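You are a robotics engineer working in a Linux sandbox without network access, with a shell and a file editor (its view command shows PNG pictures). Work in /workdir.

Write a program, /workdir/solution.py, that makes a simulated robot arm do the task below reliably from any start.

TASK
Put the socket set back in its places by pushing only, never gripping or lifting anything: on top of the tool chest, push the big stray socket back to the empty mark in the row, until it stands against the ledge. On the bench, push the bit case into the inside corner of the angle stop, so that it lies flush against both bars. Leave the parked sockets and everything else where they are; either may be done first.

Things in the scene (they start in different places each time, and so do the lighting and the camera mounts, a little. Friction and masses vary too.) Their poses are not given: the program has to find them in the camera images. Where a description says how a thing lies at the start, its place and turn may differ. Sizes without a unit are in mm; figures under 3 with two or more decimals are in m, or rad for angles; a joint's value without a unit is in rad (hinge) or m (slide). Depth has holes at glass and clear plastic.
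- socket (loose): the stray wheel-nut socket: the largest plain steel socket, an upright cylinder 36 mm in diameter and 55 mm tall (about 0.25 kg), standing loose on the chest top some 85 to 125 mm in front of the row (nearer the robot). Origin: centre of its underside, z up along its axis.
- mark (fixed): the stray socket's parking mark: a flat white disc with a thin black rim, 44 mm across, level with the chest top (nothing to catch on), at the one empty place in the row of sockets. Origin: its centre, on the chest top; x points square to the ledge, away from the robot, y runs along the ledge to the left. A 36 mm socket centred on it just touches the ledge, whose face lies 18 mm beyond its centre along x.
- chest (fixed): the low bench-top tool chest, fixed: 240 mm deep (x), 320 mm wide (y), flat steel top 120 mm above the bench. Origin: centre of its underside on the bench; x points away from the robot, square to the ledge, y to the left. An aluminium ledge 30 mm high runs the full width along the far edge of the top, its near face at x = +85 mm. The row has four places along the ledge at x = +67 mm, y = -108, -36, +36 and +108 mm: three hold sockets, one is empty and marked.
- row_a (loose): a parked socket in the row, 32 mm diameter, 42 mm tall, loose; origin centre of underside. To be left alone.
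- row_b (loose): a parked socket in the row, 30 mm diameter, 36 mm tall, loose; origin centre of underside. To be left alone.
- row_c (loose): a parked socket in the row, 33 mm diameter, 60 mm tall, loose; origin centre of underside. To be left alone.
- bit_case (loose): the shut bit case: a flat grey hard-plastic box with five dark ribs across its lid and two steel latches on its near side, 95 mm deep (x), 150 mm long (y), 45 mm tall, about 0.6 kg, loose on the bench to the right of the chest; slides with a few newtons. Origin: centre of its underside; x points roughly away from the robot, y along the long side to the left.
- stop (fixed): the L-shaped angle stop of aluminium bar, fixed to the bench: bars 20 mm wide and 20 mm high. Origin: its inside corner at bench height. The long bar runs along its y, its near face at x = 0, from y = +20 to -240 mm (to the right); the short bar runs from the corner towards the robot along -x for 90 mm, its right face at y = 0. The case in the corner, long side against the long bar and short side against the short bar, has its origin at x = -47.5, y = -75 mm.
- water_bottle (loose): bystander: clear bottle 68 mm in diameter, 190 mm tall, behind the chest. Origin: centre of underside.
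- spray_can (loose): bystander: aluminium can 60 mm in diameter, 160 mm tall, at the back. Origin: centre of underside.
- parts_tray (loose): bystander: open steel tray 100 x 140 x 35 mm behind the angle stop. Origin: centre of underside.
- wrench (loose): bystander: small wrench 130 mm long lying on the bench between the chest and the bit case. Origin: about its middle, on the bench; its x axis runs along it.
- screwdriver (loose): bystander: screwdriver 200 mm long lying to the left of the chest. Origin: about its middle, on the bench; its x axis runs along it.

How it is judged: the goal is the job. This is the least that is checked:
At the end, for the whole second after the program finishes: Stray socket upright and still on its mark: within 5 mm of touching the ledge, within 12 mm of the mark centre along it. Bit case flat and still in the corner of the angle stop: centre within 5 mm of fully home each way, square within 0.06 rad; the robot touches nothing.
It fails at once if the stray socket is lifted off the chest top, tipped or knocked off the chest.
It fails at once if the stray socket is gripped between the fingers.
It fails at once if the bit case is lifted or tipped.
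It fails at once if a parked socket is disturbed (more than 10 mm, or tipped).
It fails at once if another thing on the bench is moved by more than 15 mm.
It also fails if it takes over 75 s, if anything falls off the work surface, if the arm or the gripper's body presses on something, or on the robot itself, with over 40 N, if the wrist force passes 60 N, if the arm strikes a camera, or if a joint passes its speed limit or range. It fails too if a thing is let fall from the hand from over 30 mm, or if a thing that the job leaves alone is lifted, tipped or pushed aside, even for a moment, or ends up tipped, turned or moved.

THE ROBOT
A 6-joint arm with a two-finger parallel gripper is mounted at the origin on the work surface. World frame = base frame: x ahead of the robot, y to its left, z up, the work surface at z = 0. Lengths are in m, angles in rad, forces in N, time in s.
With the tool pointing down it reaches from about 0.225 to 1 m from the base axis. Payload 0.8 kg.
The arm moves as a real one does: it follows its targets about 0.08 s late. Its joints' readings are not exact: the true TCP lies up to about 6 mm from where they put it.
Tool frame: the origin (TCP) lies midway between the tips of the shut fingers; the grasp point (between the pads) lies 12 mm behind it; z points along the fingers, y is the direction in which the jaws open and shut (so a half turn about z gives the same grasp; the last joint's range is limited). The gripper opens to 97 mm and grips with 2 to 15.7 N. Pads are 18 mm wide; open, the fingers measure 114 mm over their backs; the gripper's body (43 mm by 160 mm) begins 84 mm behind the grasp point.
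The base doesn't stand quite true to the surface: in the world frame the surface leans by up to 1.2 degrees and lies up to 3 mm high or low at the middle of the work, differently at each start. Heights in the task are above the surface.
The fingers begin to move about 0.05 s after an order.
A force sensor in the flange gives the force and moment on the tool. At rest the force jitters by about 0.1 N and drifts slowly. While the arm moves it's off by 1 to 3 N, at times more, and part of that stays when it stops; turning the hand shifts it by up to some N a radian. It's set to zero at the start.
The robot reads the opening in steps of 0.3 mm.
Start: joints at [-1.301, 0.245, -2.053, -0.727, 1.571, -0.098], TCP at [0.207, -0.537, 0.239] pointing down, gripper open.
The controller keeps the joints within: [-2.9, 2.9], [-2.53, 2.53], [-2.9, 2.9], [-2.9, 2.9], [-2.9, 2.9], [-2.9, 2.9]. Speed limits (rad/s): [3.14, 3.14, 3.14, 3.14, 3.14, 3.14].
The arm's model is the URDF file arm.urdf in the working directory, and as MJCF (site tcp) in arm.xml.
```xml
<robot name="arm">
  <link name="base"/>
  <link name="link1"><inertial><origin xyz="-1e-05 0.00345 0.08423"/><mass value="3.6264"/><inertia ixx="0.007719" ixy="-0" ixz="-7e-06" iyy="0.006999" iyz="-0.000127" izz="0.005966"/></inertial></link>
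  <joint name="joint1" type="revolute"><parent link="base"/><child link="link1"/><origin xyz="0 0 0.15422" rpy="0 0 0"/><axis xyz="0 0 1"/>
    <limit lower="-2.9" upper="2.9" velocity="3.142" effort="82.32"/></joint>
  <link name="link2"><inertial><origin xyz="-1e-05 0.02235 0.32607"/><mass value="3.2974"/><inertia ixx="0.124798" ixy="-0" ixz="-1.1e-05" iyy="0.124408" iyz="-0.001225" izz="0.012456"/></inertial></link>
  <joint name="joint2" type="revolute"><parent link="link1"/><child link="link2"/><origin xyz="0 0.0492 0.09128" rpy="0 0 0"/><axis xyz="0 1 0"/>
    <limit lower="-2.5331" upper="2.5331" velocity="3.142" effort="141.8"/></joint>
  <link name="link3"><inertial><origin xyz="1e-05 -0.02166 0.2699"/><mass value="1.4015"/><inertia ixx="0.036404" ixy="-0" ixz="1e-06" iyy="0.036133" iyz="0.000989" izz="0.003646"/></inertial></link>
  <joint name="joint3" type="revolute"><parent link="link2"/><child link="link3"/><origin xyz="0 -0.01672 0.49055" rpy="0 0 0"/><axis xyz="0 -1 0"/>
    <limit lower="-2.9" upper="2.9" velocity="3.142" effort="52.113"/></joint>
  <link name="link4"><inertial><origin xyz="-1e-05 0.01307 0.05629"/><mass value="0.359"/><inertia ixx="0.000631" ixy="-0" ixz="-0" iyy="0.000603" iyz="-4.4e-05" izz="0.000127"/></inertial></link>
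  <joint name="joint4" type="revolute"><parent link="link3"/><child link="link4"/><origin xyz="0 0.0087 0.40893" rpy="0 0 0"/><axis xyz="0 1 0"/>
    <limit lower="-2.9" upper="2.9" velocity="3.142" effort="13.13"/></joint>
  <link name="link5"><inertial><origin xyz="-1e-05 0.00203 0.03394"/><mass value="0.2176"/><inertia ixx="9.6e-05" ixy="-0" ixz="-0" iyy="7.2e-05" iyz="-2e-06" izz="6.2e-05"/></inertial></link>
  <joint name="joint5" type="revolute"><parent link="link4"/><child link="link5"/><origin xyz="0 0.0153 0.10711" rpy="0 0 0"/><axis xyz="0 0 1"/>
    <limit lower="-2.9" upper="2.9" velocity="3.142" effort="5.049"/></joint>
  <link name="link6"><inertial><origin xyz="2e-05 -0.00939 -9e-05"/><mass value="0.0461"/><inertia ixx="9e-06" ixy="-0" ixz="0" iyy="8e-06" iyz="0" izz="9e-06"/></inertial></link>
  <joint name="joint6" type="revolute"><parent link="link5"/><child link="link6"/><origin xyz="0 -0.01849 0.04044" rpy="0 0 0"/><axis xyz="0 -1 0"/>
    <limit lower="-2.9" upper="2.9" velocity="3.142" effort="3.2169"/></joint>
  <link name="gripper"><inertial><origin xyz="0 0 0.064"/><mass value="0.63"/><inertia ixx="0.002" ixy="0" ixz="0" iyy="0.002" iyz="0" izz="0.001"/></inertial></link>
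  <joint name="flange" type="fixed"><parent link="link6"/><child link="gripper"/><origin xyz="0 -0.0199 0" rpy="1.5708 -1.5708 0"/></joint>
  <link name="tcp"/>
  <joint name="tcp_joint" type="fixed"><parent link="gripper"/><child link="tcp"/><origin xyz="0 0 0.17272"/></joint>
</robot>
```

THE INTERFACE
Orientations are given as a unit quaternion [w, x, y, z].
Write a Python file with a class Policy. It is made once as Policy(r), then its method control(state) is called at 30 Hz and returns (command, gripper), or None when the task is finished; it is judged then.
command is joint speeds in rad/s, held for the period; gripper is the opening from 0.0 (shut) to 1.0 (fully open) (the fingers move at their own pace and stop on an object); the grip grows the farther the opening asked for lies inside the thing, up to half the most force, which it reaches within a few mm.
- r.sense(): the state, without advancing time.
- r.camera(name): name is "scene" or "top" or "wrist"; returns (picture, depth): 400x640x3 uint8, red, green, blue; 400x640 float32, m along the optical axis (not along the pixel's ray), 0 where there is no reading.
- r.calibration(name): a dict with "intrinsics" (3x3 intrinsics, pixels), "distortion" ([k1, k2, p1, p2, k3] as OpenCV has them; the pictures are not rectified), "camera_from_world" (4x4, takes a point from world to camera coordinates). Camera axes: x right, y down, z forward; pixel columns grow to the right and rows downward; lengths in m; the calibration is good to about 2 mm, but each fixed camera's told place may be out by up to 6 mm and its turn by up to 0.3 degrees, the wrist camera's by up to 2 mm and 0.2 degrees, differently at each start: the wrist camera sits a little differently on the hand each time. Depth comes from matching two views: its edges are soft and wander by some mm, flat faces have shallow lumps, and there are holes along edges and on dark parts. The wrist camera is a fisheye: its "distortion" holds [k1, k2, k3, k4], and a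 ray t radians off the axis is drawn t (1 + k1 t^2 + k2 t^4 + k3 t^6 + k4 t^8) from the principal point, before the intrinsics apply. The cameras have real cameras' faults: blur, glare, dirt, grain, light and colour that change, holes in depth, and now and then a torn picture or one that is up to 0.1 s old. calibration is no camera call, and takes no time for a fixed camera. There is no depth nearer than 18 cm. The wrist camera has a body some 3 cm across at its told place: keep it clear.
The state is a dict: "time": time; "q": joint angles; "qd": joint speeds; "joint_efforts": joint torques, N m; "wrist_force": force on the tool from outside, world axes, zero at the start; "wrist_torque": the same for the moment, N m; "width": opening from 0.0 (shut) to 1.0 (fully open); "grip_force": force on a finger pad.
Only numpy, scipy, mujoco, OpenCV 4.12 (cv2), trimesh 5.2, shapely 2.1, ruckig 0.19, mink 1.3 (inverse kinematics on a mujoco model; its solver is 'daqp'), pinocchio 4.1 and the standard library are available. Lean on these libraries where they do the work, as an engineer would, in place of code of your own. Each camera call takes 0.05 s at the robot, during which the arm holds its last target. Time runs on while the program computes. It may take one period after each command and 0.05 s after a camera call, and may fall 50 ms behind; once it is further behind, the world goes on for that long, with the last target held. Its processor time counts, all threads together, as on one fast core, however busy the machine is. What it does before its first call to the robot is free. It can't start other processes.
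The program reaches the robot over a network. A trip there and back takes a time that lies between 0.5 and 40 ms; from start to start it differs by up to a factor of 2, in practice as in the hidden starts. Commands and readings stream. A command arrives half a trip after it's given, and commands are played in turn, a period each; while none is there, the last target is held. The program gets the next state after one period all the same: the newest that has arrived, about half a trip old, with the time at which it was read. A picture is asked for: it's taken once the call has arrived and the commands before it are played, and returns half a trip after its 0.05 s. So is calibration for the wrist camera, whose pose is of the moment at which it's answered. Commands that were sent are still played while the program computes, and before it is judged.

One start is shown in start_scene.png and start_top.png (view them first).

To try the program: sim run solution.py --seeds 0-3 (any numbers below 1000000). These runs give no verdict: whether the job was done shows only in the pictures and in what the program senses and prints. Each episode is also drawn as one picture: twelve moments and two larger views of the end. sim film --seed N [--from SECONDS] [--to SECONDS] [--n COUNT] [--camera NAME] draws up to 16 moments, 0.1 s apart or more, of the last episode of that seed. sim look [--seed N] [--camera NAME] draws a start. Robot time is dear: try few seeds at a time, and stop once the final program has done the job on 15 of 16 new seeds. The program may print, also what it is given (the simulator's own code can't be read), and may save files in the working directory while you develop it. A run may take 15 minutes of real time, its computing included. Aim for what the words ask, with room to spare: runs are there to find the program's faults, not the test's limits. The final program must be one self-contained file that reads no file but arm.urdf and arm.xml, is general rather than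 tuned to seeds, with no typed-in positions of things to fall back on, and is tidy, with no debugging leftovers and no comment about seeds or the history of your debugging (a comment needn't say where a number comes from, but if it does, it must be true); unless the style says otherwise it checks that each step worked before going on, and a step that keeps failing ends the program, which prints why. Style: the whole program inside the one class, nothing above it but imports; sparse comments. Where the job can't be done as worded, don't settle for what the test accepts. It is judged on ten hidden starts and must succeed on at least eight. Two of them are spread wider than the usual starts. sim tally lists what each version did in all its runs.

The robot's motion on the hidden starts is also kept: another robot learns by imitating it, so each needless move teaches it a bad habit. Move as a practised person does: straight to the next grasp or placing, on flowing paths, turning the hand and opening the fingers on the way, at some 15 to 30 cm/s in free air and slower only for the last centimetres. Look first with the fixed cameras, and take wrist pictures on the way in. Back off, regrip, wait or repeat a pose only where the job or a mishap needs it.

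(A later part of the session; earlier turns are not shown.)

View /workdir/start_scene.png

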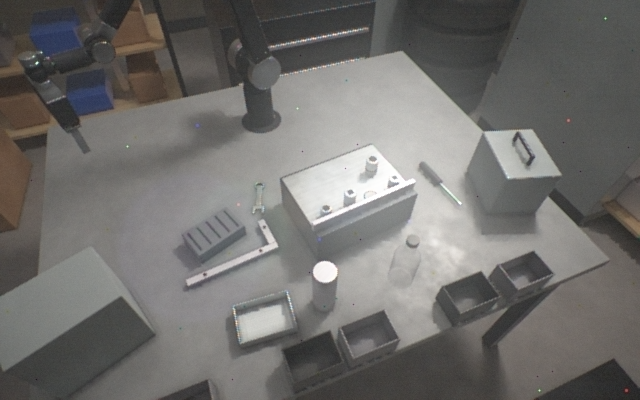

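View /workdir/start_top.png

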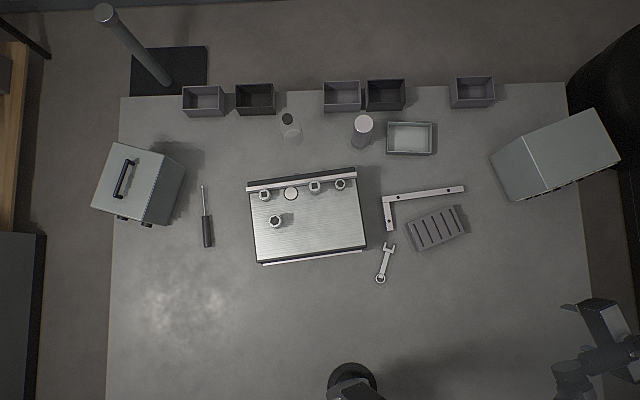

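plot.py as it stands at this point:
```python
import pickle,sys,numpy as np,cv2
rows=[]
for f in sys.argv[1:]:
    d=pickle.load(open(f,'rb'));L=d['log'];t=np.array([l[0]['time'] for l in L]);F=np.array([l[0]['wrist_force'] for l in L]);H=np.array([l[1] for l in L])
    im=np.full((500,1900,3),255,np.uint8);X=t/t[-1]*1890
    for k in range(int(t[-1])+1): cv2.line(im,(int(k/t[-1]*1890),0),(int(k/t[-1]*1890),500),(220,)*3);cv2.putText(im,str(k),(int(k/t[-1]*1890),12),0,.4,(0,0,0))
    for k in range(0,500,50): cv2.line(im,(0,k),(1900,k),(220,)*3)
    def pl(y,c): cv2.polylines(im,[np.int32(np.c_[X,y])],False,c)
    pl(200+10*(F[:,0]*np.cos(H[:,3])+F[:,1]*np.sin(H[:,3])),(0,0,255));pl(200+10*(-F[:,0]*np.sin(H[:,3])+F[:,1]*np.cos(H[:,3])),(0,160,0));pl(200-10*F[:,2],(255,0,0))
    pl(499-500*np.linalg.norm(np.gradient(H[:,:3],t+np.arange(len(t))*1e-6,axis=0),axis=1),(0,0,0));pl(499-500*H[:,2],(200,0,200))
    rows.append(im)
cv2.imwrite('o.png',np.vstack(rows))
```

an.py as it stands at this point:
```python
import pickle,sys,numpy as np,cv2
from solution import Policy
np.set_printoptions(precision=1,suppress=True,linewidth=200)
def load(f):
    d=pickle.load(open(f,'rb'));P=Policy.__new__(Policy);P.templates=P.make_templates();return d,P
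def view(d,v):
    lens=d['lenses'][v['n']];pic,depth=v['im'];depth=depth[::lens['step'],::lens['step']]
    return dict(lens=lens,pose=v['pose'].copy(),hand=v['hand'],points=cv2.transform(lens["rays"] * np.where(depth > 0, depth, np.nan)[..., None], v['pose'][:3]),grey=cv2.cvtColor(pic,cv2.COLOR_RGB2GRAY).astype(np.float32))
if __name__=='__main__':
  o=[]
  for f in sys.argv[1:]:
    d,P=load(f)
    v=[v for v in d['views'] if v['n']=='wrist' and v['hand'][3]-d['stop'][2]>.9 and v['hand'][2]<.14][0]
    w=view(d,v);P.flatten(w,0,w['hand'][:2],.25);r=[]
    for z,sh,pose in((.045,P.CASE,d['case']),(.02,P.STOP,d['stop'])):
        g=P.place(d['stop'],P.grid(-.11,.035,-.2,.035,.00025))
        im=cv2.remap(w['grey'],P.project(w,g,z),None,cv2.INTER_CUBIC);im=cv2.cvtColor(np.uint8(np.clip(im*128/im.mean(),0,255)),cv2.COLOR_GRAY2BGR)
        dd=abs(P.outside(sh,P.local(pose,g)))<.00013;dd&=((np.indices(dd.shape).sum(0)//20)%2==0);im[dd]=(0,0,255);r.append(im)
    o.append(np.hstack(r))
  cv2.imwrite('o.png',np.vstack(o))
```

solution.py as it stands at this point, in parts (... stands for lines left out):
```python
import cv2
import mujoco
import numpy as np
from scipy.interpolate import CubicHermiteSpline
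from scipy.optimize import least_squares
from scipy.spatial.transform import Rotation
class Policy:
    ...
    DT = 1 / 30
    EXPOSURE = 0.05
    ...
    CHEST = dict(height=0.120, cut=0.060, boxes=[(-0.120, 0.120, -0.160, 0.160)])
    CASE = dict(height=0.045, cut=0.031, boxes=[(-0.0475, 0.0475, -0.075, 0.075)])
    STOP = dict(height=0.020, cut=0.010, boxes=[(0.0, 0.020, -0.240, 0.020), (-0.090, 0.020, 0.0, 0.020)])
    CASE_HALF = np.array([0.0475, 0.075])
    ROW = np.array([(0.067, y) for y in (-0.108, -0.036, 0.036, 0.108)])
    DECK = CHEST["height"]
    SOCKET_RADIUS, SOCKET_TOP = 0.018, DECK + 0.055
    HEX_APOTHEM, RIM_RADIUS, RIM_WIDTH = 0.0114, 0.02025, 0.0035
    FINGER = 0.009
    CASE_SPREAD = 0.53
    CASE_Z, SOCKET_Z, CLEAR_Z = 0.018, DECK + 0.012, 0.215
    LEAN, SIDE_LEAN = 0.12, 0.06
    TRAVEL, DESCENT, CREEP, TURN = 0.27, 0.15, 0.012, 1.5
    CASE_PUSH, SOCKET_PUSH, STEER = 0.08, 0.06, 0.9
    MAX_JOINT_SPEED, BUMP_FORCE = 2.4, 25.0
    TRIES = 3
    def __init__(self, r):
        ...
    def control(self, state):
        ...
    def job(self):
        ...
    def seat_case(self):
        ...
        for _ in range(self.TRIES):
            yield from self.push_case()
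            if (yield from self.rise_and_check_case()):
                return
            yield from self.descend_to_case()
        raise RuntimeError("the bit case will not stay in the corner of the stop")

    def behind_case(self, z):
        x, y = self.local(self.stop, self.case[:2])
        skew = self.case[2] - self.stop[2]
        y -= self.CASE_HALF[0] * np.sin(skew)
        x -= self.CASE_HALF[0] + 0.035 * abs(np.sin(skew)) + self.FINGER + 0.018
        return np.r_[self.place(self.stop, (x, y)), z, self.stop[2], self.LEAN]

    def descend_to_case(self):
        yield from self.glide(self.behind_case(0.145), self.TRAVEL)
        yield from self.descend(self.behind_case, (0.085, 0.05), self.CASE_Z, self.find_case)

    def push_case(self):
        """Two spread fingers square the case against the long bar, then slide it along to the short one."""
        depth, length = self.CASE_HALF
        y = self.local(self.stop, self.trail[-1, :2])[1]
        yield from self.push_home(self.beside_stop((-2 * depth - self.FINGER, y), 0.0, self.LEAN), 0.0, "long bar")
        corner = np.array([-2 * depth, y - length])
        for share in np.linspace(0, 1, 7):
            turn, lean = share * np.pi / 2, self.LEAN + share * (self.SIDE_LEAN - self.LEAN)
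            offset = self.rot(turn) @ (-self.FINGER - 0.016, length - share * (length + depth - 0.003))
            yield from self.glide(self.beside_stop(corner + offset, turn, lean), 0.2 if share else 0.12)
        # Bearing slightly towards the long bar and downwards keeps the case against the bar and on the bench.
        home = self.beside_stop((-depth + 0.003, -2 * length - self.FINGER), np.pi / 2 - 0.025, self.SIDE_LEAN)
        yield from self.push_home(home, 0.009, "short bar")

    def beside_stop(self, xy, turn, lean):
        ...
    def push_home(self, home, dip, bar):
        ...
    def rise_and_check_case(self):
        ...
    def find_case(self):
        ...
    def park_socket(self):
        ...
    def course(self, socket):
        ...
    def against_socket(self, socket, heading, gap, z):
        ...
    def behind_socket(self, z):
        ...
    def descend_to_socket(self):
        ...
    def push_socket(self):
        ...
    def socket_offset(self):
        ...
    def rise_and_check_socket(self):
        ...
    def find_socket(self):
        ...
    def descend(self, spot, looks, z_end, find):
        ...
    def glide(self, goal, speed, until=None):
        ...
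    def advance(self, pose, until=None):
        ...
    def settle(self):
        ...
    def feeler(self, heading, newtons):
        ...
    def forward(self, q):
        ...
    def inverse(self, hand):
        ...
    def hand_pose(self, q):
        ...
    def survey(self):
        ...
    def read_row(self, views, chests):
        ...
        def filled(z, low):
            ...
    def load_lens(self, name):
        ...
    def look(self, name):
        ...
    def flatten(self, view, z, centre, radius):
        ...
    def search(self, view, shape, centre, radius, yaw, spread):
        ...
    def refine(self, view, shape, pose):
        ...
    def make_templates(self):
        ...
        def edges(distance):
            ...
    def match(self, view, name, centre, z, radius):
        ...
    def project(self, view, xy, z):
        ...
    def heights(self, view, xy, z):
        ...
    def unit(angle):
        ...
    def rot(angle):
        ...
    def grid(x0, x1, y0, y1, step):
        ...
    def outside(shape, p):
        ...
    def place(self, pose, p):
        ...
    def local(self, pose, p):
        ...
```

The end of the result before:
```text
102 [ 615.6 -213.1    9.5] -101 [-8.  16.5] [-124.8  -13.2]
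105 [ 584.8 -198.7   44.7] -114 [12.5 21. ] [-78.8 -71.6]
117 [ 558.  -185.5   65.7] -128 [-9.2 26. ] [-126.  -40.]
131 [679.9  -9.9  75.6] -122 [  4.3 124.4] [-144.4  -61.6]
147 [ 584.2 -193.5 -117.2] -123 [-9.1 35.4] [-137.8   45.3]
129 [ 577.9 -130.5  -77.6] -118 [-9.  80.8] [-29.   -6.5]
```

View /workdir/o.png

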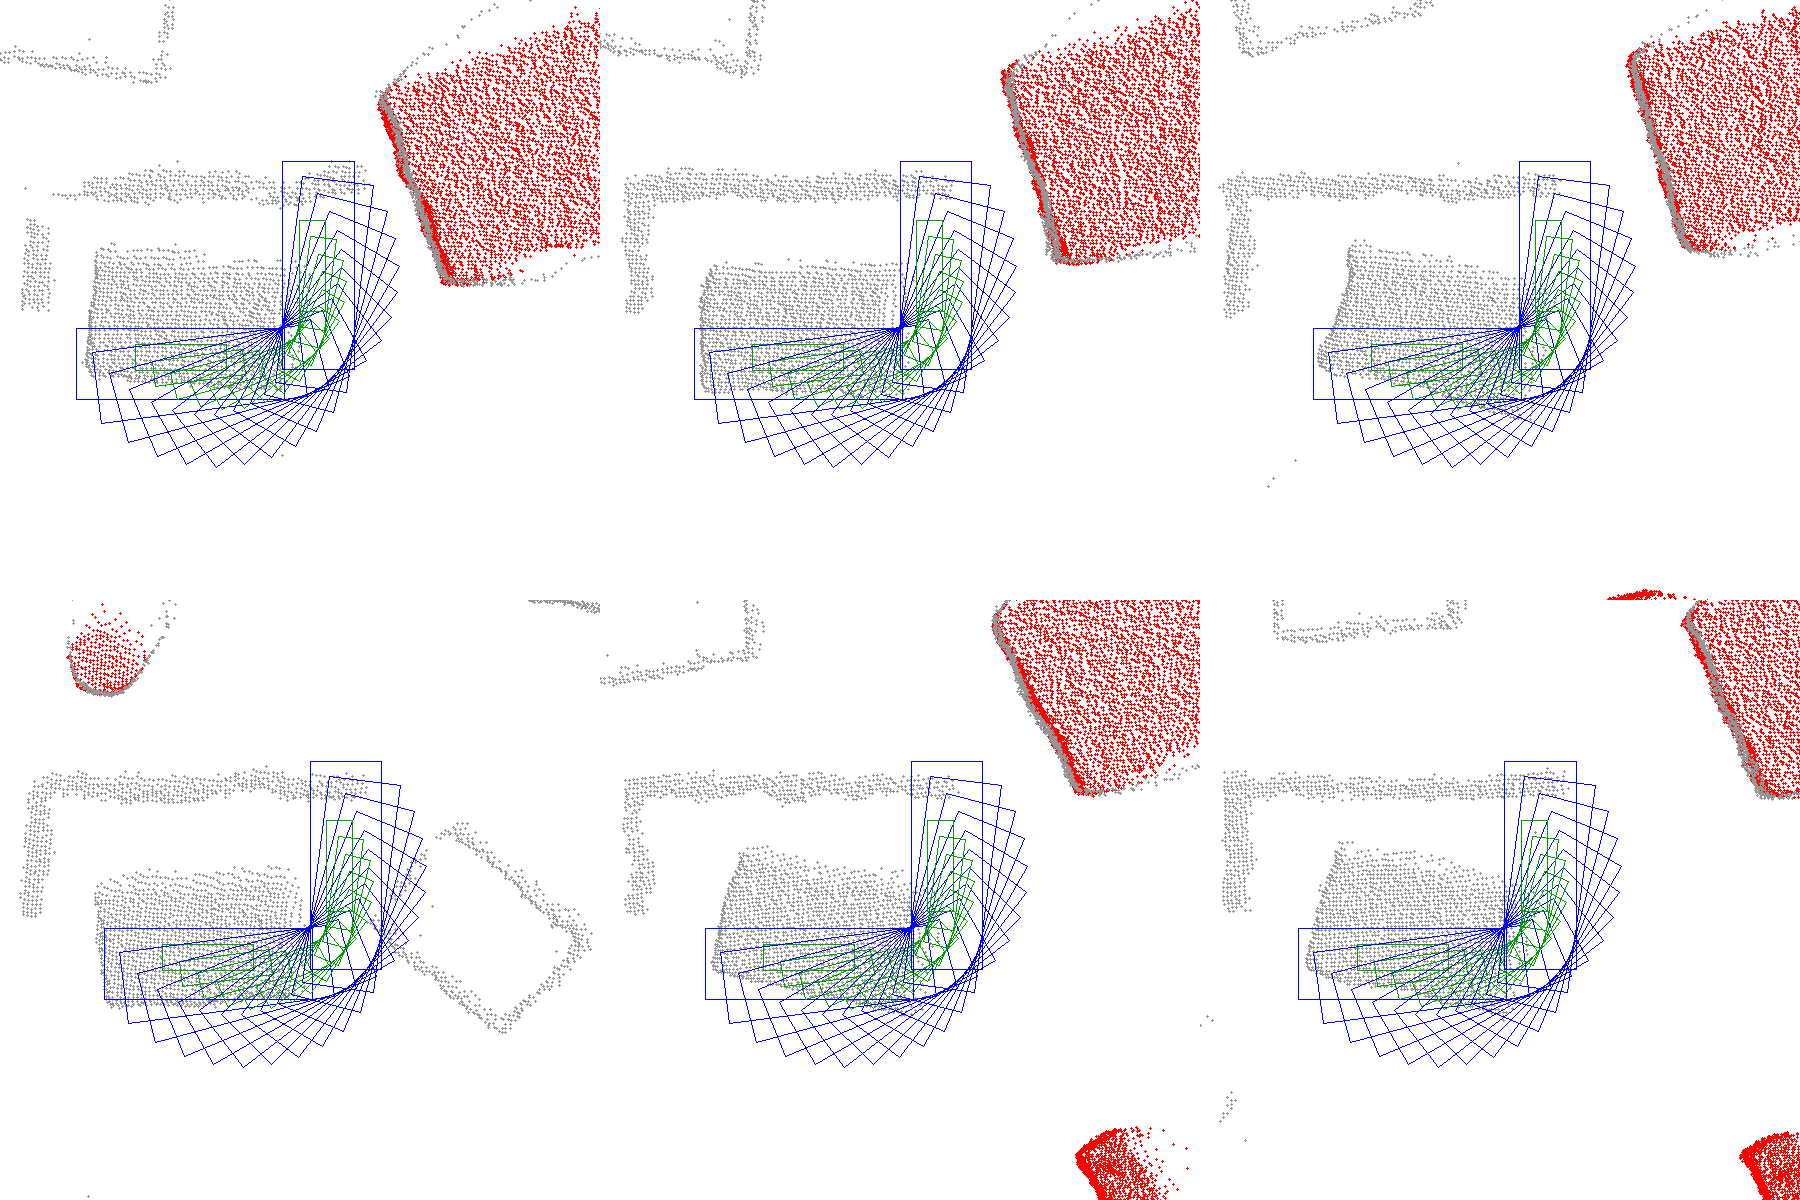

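```bash
cd /workdir; python - <<'E'
s=open('solution.py').read()
a=s.index("    def behind_case");b=s.index("    def descend_to_case")
s=s[:a]+'''    def first_stroke(self):
        """Start and end of the first push in the stop's frame; it slants towards the corner as far as friction allows."""
        depth, length = self.CASE_HALF
        x, y = self.local(self.stop, self.place(self.case, (-depth, 0)))
        travel = max(-2 * depth - x, 0.001)
        slant = np.array([1, np.clip((-length - 0.02 - y) / travel, 0, 0.35)])
        run_up = 0.018 + 0.035 * abs(np.sin(self.case[2] - self.stop[2]))
        touch = np.array([x - self.FINGER, y])
        return touch - run_up * slant, touch + travel * slant

    def behind_case(self, z):
        return np.r_[self.place(self.stop, self.first_stroke()[0]), z, self.stop[2], self.LEAN]

'''+s[b:]
a=s.index("        y = self.local(self.stop, self.trail[-1, :2])[1]");b=s.index("        # Bearing slightly")
s=s[:a]+'''        end = self.first_stroke()[1]
        yield from self.push_home(self.beside_stop(end, 0.0, self.LEAN), 0.0, "long bar")
        # The hand keeps a small gap to the case's near right corner while it turns round it.
        corner, standoff = np.array([-2 * depth, end[1] - length]), self.FINGER + 0.016
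        for share in np.linspace(0, 1, 7):
            turn, lean = share * np.pi / 2, self.LEAN + share * (self.SIDE_LEAN - self.LEAN)
            offset = self.rot(turn) @ (-standoff, length - share * (length + 0.01))
            yield from self.glide(self.beside_stop(corner + offset, turn, lean), 0.2 if share else 0.12)
        yield from self.glide(self.beside_stop(corner + (depth - 0.003, -standoff), np.pi / 2, self.SIDE_LEAN), 0.15)
'''+s[b:]
s=s.replace("it slants towards the corner as far as friction allows.","it slants a little towards the corner.")
open('solution.py','w').write(s)
E
sh mkdev.sh; for s in 102 131 147 129; do sim run dev.py --seeds $s-$s; done | tee run.txt | grep -vE "^    +(fc|fs)"; python plot.py $(grep -o 'data/r_.*pkl' run.txt)
```

View /workdir/o.png

```text
seed 102: ran (16.63 s, 0.38 s of it while the program computed)
  peaks (forces smoothed over 0.04 s; joint_speed as a share of its limit): {'wrist_N': 14.61, 'joint_speed': 0.48}
  printed:
    /workdir/data/r_833407944.pkl
    survey 2 stop [ 615.7 -213.7    6.8] case [ -94.4 -105.6] -0.1 mark [670.4 181.6 -46. ] sock [-125.   -13.4]
     felt 5.5 t=4.4 [-104.7  -95.4]
     felt 5.5 t=7.3 [ -44.  -160.4]
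    Case: -0.4 and -0.3 mm from the bars, -0.009 rad askew.
     so t=11.7 [28.4 -1.6] [-116.5  -10.6] 0.1 0.8
     so t=12.4 [28.5 -0.1] [-76.9  -9. ] 0.11 0.8
     so t=13.1 [29.  -0.1] [-38.7  -4.6] 0.12 0.81
     felt 3.5 t=14.2 [0.5 0.2]
    Socket: -1.5 mm from the ledge, 0.2 mm along it from the mark.
    Done: the case is in the corner and the socket is on its mark.
seed 102 drawn, picture: /workdir/pics/film_35_102.png
1 run
seed 131: ran (17.1 s, 0.24 s of it while the program computed)
  peaks (forces smoothed over 0.04 s; joint_speed as a share of its limit): {'wrist_N': 15.04, 'joint_speed': 0.49}
  printed:
    /workdir/data/r_190217380.pkl
    survey 2 stop [680.2  -8.5  77.2] case [-108.7 -117.4] 0.09 mark [657.4 170.8 -81.2] sock [-146.  -60.]
     felt 5.5 t=5.1 [-104.4 -101.7]
     felt 5.5 t=7.9 [ -44.3 -161.3]
    Case: 0.3 and 0.0 mm from the bars, -0.009 rad askew.
     so t=11.5 [27.9 -0.4] [-137.2  -52.8] 0.48 0.81
     so t=12.2 [28.1  0.1] [-103.1  -35.8] 0.43 0.81
     so t=12.9 [28.4 -0.4] [-67.6 -21.4] 0.36 0.81
     felt 3.5 t=14.7 [1.2 0.4]
    Socket: -1.3 mm from the ledge, 0.5 mm along it from the mark.
    Done: the case is in the corner and the socket is on its mark.
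seed 131 drawn, picture: /workdir/pics/film_36_131.png
1 run
seed 147: ran (18.07 s, 0.38 s of it while the program computed)
  peaks (forces smoothed over 0.04 s; joint_speed as a share of its limit): {'wrist_N': 14.45, 'joint_speed': 0.49}
  printed:
    /workdir/data/r_285684033.pkl
    survey 2 stop [ 584.8 -193.4 -122.5] case [-103.8 -134.2] -0.21 mark [542.9 286.1  13.7] sock [-138.   47.]
     felt 5.5 t=4.6 [-103.5 -103.7]
     felt 5.5 t=7.6 [ -43.9 -160.7]
    Case: -0.1 and -0.0 mm from the bars, -0.006 rad askew.
     so t=12.6 [27.7  0.8] [-133.1   45.7] -0.41 0.9
     so t=13.3 [27.5  0.2] [-96.8  31.7] -0.37 0.9
     so t=14.0 [28.   0.3] [-60.6  18.6] -0.33 0.89
     felt 3.5 t=15.6 [1.  0.3]
    Socket: -0.7 mm from the ledge, 0.5 mm along it from the mark.
    Done: the case is in the corner and the socket is on its mark.
seed 147 drawn, picture: /workdir/pics/film_37_147.png
1 run
seed 129: ran (14.7 s, 0.26 s of it while the program computed)
  peaks (forces smoothed over 0.04 s; joint_speed as a share of its limit): {'wrist_N': 11.53, 'joint_speed': 0.5}
  printed:
    /workdir/data/r_9024819356.pkl
    survey 2 stop [ 578.1 -130.8  -73.4] case [ -99.1 -126.4] -0.21 mark [656.1 165.3  98.3] sock [-28.8  -7.2]
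     felt 5.5 t=4.7 [-103.   -98.4]
     felt 5.5 t=7.5 [ -43.2 -161.4]
    Case: 0.0 and -0.4 mm from the bars, -0.002 rad askew.
     felt 3.5 t=12.3 [1.7 0.2]
    Socket: -0.9 mm from the ledge, -0.8 mm along it from the mark.
    Done: the case is in the corner and the socket is on its mark.
seed 129 drawn, picture: /workdir/pics/film_38_129.png
1 run
```

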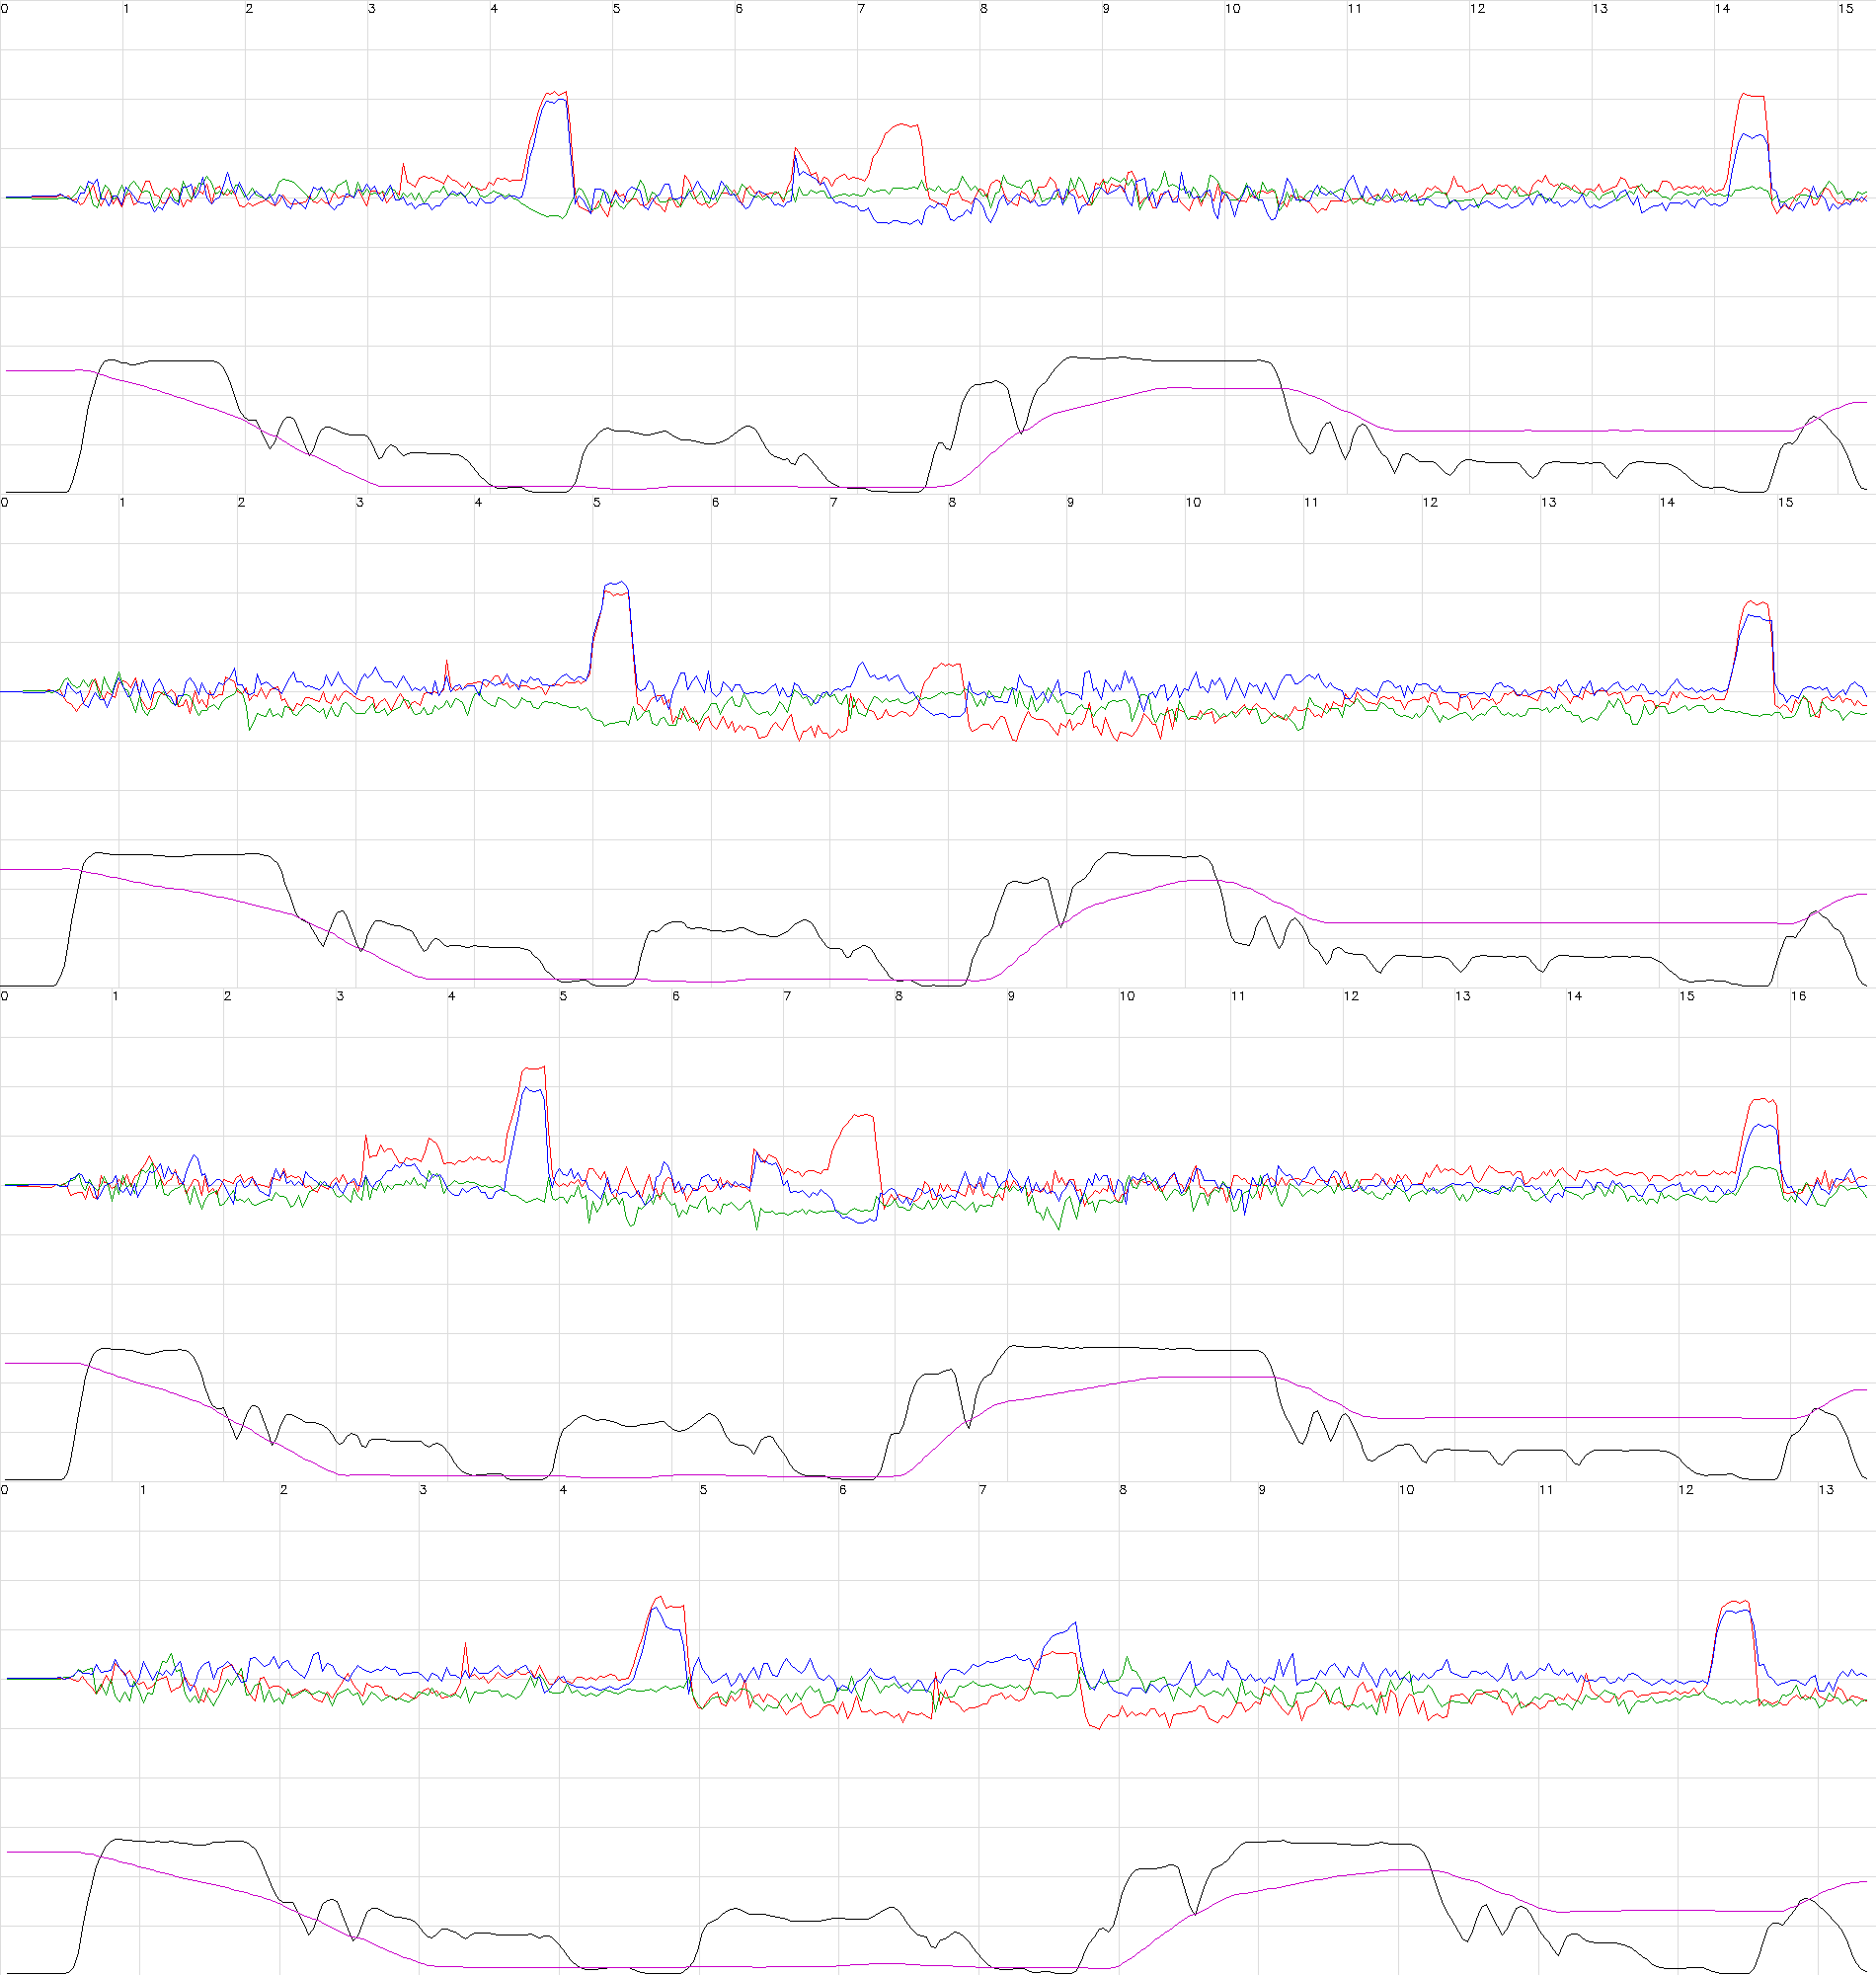

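```bash
cd /workdir; python - <<'E'
from an import *
import re
for f in re.findall(r'data/r_\d+.pkl',open('run.txt').read()):
    d,P=load(f);L=[(l[0],np.r_[P.local(d['stop'],l[1][:2]),l[1][2]-d['views'][4]['lift'],l[1][3]-d['stop'][2]]) for l in d['log']]
    i=max((i for i,(s,h) in enumerate(L) if abs(h[3])<.02 and h[2]<.03),key=lambda i:L[i][1][0])
    j=next(j for j in range(i+20,len(L)) if L[j][0]['grip_force']>.3)
    print('expected side contact y',(L[i][1][1]-.084)*1e3,'first touch',L[j][1]*1e3,'min z',min(h[2] for s,h in L)*1e3)
E
sed -n 1,290p solution.py; awk 'length>120' solution.py
```

View /workdir/pics/film_36_131.png

```text
expected side contact y -180.20424233280124 first touch [ -43.2 -181.2   18.2 1553.2] min z 12.759739598174447
expected side contact y -186.08664461617744 first touch [ -44.4 -186.9   18.7 1557.7] min z 12.64644836734393
expected side contact y -188.776918059881 first touch [ -44.5 -188.3   18.7 1564.5] min z 13.45854708830584
expected side contact y -180.72270123637236 first touch [ -45.7 -185.8   20.9 1558.6] min z 14.636691326234466
import cv2
import mujoco
import numpy as np
from scipy.interpolate import CubicHermiteSpline
from scipy.optimize import least_squares
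from scipy.spatial.transform import Rotation


class Policy:
    """Pushes the bit case into the angle stop, then the stray socket onto its mark.

    Everything is worked out in a frame in which the bench is z = 0. A thing's pose is (x, y, yaw).
    The hand's pose is (x, y, z, heading, lean): it pushes along its heading, finger tips leading.
    """

    DT = 1 / 30
    EXPOSURE = 0.05

    # An outline is a list of rectangles (x0, x1, y0, y1); 'cut' is the height at which it is traced.
    CHEST = dict(height=0.120, cut=0.060, boxes=[(-0.120, 0.120, -0.160, 0.160)])
    CASE = dict(height=0.045, cut=0.031, boxes=[(-0.0475, 0.0475, -0.075, 0.075)])
    STOP = dict(height=0.020, cut=0.010, boxes=[(0.0, 0.020, -0.240, 0.020), (-0.090, 0.020, 0.0, 0.020)])
    CASE_HALF = np.array([0.0475, 0.075])
    ROW = np.array([(0.067, y) for y in (-0.108, -0.036, 0.036, 0.108)])
    DECK = CHEST["height"]
    SOCKET_RADIUS, SOCKET_TOP = 0.018, DECK + 0.055
    HEX_APOTHEM, RIM_RADIUS, RIM_WIDTH = 0.0114, 0.02025, 0.0035

    FINGER = 0.009
    CASE_SPREAD = 0.53
    CASE_Z, SOCKET_Z, CLEAR_Z = 0.018, DECK + 0.012, 0.215
    LEAN, SIDE_LEAN = 0.12, 0.06
    TRAVEL, DESCENT, CREEP, TURN = 0.27, 0.15, 0.012, 1.5
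    CASE_PUSH, SOCKET_PUSH, STEER = 0.08, 0.06, 0.9
    MAX_JOINT_SPEED, BUMP_FORCE = 2.4, 25.0
    TRIES = 3

    def __init__(self, r):
        cv2.setNumThreads(1)
        self.r = r
        self.model = mujoco.MjModel.from_xml_path("arm.xml")
        self.data = mujoco.MjData(self.model)
        self.level = np.eye(4)
        self.lift = 0.0
        self.opening = self.CASE_SPREAD
        self.smoothing = np.hanning(14)[1:-1] / np.hanning(14).sum()
        self.templates = self.make_templates()
        self.state = r.sense()
        self.target = np.array(self.state["q"], float)
        self.forces = []
        self.lenses = {name: self.load_lens(name) for name in ("top", "scene", "wrist")}
        self.mount = np.linalg.inv(self.forward(self.target)) @ self.lenses["wrist"]["pose"]
        self.steps = self.job()

    def control(self, state):
        self.state = state
        self.forces = self.forces[-29:] + [np.array(state["wrist_force"])]
        try:
            goal = self.inverse(next(self.steps))
        except StopIteration:
            return None
        except RuntimeError as error:
            print(f"Giving up: {error}")
            return None
        speed = (goal - self.target) / self.DT
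        speed /= max(1.0, np.abs(speed).max() / self.MAX_JOINT_SPEED)
        self.target = self.target + speed * self.DT
        return speed, self.opening

    def job(self):
        self.survey()
        self.trail = np.tile(self.hand_pose(self.target), (len(self.smoothing), 1))
        yield from self.seat_case()
        yield from self.park_socket()
        print("Done: the case is in the corner and the socket is on its mark.")

    # ---- the bit case

    def seat_case(self):
        yield from self.descend_to_case()
        for _ in range(self.TRIES):
            yield from self.push_case()
            if (yield from self.rise_and_check_case()):
                return
            yield from self.descend_to_case()
        raise RuntimeError("the bit case will not stay in the corner of the stop")

    def first_stroke(self):
        """Start and end of the first push in the stop's frame; it slants a little towards the corner."""
        depth, length = self.CASE_HALF
        x, y = self.local(self.stop, self.place(self.case, (-depth, 0)))
        travel = max(-2 * depth - x, 0.001)
        slant = np.array([1, np.clip((-length - 0.02 - y) / travel, 0, 0.35)])
        run_up = 0.018 + 0.035 * abs(np.sin(self.case[2] - self.stop[2]))
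        touch = np.array([x - self.FINGER, y])
        return touch - run_up * slant, touch + travel * slant

    def behind_case(self, z):
        return np.r_[self.place(self.stop, self.first_stroke()[0]), z, self.stop[2], self.LEAN]

    def descend_to_case(self):
        yield from self.glide(self.behind_case(0.145), self.TRAVEL)
        yield from self.descend(self.behind_case, (0.085, 0.05), self.CASE_Z, self.find_case)

    def push_case(self):
        """Two spread fingers square the case against the long bar, then slide it along to the short one."""
        depth, length = self.CASE_HALF
        end = self.first_stroke()[1]
        yield from self.push_home(self.beside_stop(end, 0.0, self.LEAN), 0.0, "long bar")
        # The hand keeps a small gap to the case's near right corner while it turns round it.
        corner, standoff = np.array([-2 * depth, end[1] - length]), self.FINGER + 0.016
        for share in np.linspace(0, 1, 7):
            turn, lean = share * np.pi / 2, self.LEAN + share * (self.SIDE_LEAN - self.LEAN)
            offset = self.rot(turn) @ (-standoff, length - share * (length + 0.01))
            yield from self.glide(self.beside_stop(corner + offset, turn, lean), 0.2 if share else 0.12)
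        yield from self.glide(self.beside_stop(corner + (depth - 0.003, -standoff), np.pi / 2, self.SIDE_LEAN), 0.15)
        # Bearing slightly towards the long bar and downwards keeps the case against the bar and on the bench.
        home = self.beside_stop((-depth + 0.003, -2 * length - self.FINGER), np.pi / 2 - 0.025, self.SIDE_LEAN)
        yield from self.push_home(home, 0.009, "short bar")

    def beside_stop(self, xy, turn, lean):
        return np.r_[self.place(self.stop, xy), self.CASE_Z, self.stop[2] + turn, lean]

    def push_home(self, home, dip, bar):
        """Pushes briskly to just short of home, then creeps on until the bar is felt."""
        ahead = np.r_[self.unit(home[3]), 0, 0, 0]
        near, beyond = home - 0.006 * ahead, home + 0.016 * ahead - (0, 0, dip, 0, 0)
        if not ((yield from self.glide(near, self.CASE_PUSH, self.feeler(home[3], 13.0)))
                or (yield from self.glide(beyond, self.CREEP, self.feeler(home[3], 5.5)))):
            print(f"The case did not come up against the {bar}.")

    def rise_and_check_case(self):
        here = self.trail[-1].copy()
        # The fingers leave the case before they rise, or they would drag it upwards.
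        back = here[:2] - 0.026 * self.unit(here[3])
        yield from self.glide(np.r_[back, here[2:]], 0.12)
        yield from self.glide(np.r_[back, 0.07, here[3:]], 0.22)
        for z in (0.16, 0.18, 0.2):
            yield from self.glide(np.r_[back + 0.5 * (z - 0.07) * self.unit(here[3]), z,
                                        here[3] - 3 * (z - 0.07), self.LEAN], 0.22)
            if self.find_case() is not None:
                gap = -self.local(self.stop, self.case[:2]) - self.CASE_HALF
                skew = self.case[2] - self.stop[2]
                print(f"Case: {gap[0] * 1000:.1f} and {gap[1] * 1000:.1f} mm from the bars, {skew:.3f} rad askew.")
                return gap.max() < 0.0035 and abs(skew) < 0.04
        raise RuntimeError("the bit case cannot be seen after pushing it")

    def find_case(self):
        """Updates the case and the stop from a wrist picture; returns the bench's height error, or None."""
        view = self.look("wrist")
        lift = self.flatten(view, 0.0, view["hand"][:2], 0.25)
        if lift is None:
            return None
        stop = self.refine(view, self.STOP, self.stop)
        case = self.refine(view, self.CASE, self.search(view, self.CASE, self.case[:2], 0.2, self.stop[2], 0.48))
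        if stop is None or case is None:
            return None
        self.stop, self.case = stop, case
        return lift

    # ---- the socket

    def park_socket(self):
        self.opening = 0.0
        for _ in range(self.TRIES):
            yield from self.descend_to_socket()
            yield from self.push_socket()
            if (yield from self.rise_and_check_socket()):
                return
        raise RuntimeError("the socket will not come onto its mark")

    def course(self, socket):
        """Heading on which to push: straight at the mark, or on an arc that ends nearly square to the ledge."""
        x, y = -self.local(self.mark, socket)
        bearing = np.arctan2(y, max(x, 0.004))
        limit = np.interp(x, (0.005, 0.02, 0.04), (0.9, 0.9, 1.6))
        return self.mark[2] + np.clip(2 * bearing - np.clip(bearing, -0.25, 0.25), -limit, limit)

    def against_socket(self, socket, heading, gap, z):
        return np.r_[socket - (self.SOCKET_RADIUS + self.FINGER + gap) * self.unit(heading), z, heading, self.LEAN]

    def behind_socket(self, z):
        return self.against_socket(self.socket, self.course(self.socket), 0.016, z)

    def descend_to_socket(self):
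        here, above = self.trail[-1], self.behind_socket(self.CLEAR_Z)
        # Be above the sockets by the time the fingers reach the chest.
        line = np.linspace(here, above, 30)
        entry = line[np.argmax(self.outside(self.CHEST, self.local(self.chest, line[:, :2])) < 0.04)]
        yield from self.glide(np.r_[entry[:2], self.CLEAR_Z, entry[3:]], self.TRAVEL)
        yield from self.glide(above, self.TRAVEL)
        yield from self.descend(self.behind_socket, (self.DECK + 0.05, self.DECK + 0.022), self.SOCKET_Z, self.find_socket)

    def push_socket(self):
        """Steers the socket to the mark on the flat of the shut fingers, then creeps on until the ledge is felt."""
        socket, heading = self.socket.copy(), self.trail[-1, 3]
        blocked = self.feeler(heading, 12.0)
        yield from self.glide(self.against_socket(socket, heading, 0.0, self.SOCKET_Z), self.SOCKET_PUSH, blocked)
        unwatched, misses = 0.012, 0
        while (left := (self.mark[:2] - socket) @ self.unit(heading)) > 0.006:
            if unwatched > 0.038 and left > 0.02:
                offset = self.socket_offset()
                misses = misses + 1 if offset is None else 0
                if misses > 2 or (offset is not None and abs(offset) > 0.011):
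                    return
                socket += (offset or 0.0) * self.unit(heading + np.pi / 2)
                unwatched = 0.0 if offset is not None else 0.03
            wanted = self.course(socket) - heading
            pace = self.STEER * self.DT / max(abs(wanted), self.STEER * self.DT)
            step, turn = max(pace, 0.3) * self.SOCKET_PUSH * self.DT, pace * wanted
            heading += turn
            # Turning the fingers round the socket drags it a little to the outside of the bend.
            socket += self.rot(heading) @ (step, -0.005 * turn)
            unwatched += step
            if (yield from self.advance(self.against_socket(socket, heading, 0.0, self.SOCKET_Z), blocked)):
                return
        # Pressed on at a slant, the socket would roll along the ledge and past the mark.
        overrun = np.interp(abs(heading - self.mark[2]), (0.4, 0.7), (0.012, 0.002))
        end = self.against_socket(socket, heading, -left - overrun, self.SOCKET_Z)
        if not (yield from self.glide(end, self.CREEP, self.feeler(heading, 3.5))):
            print("The socket did not come up against the ledge.")

    def socket_offset(self):
        """How far the socket being pushed stands to the left of the fingers, or None if it isn't seen."""
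        view = self.look("wrist")
        hand = np.r_[view["hand"][:2], view["hand"][3]]
        expected = self.place(hand, (self.SOCKET_RADIUS + self.FINGER, 0))
        socket = self.match(view, "hexagon", expected, self.SOCKET_TOP + self.lift, 0.016)
        if socket is None:
            return None
        self.socket = socket
        return self.local(hand, socket)[1]

    def rise_and_check_socket(self):
        here = self.trail[-1].copy()
        socket = here[:2] + (self.SOCKET_RADIUS + self.FINGER) * self.unit(here[3])
        yield from self.glide(self.against_socket(socket, here[3], 0.022, here[2]), 0.1)
        yield from self.glide(self.against_socket(socket, here[3], 0.028, self.DECK + 0.07), self.DESCENT)
        yield from self.settle()
        for _ in range(self.TRIES):
            seen = self.match(self.look("wrist"), "hexagon", socket, self.SOCKET_TOP + self.lift, 0.03)
            if seen is not None:
                self.socket = seen
                x, y = self.local(self.mark, seen)
                print(f"Socket: {-x * 1000:.1f} mm from the ledge, {y * 1000:.1f} mm along it from the mark.")
                return -x < 0.0035 and abs(y) < 0.008
        raise RuntimeError("the socket cannot be seen after pushing it")

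    def find_socket(self):
        """Updates the socket and the mark from a wrist picture; returns the chest's height error, or None."""
        view = self.look("wrist")
        lift = self.flatten(view, self.DECK, view["hand"][:2], 0.16)
        if lift is None:
            return None
        socket = self.match(view, "hexagon", self.socket, self.SOCKET_TOP, 0.025)
        if socket is None:
            return None
        # The mark is sought where the socket's shift puts it, and is left there if it is hidden.
        expected = self.mark[:2] + socket - self.socket
        mark = self.match(view, "rim", expected, self.DECK, 0.014)
        self.socket, self.mark[:2] = socket, expected if mark is None else mark
        return lift

    # ---- motion

    def descend(self, spot, looks, z_end, find):
        """Comes down on spot(z), correcting it with wrist pictures taken on the way."""
        lifts = []
        for z in looks:
            yield from self.glide(spot(z), self.DESCENT)
            lifts.append(find())
        for _ in range(self.TRIES):
            if all(lift is None for lift in lifts):
                yield from self.glide(spot(looks[0] + 0.04), self.DESCENT)
                yield from self.settle()
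                lifts.append(find())
        lifts = [lift for lift in lifts if lift is not None]
        if not lifts:
            raise RuntimeError("the wrist camera cannot find the thing to be pushed")
        # A late picture shows the surface too far away, so the highest reading is the one to trust.
        lift = max(lifts)
        self.trail[:, 2] += self.lift - lift
        self.lift = lift
        yield from self.glide(spot(z_end), 0.12)

    def glide(self, goal, speed, until=None):
        """Leads the hand on a straight line to goal; returns True if until() cut the move short."""
        start = self.trail[-1].copy()
        seconds = max(np.linalg.norm(goal[:3] - start[:3]) / speed, abs(goal[3] - start[3]) / self.TURN)
        for pose in np.linspace(start, goal, int(np.ceil(seconds / self.DT)) + 1)[1:]:
        yield from self.descend(self.behind_socket, (self.DECK + 0.05, self.DECK + 0.022), self.SOCKET_Z, self.find_socket)
```

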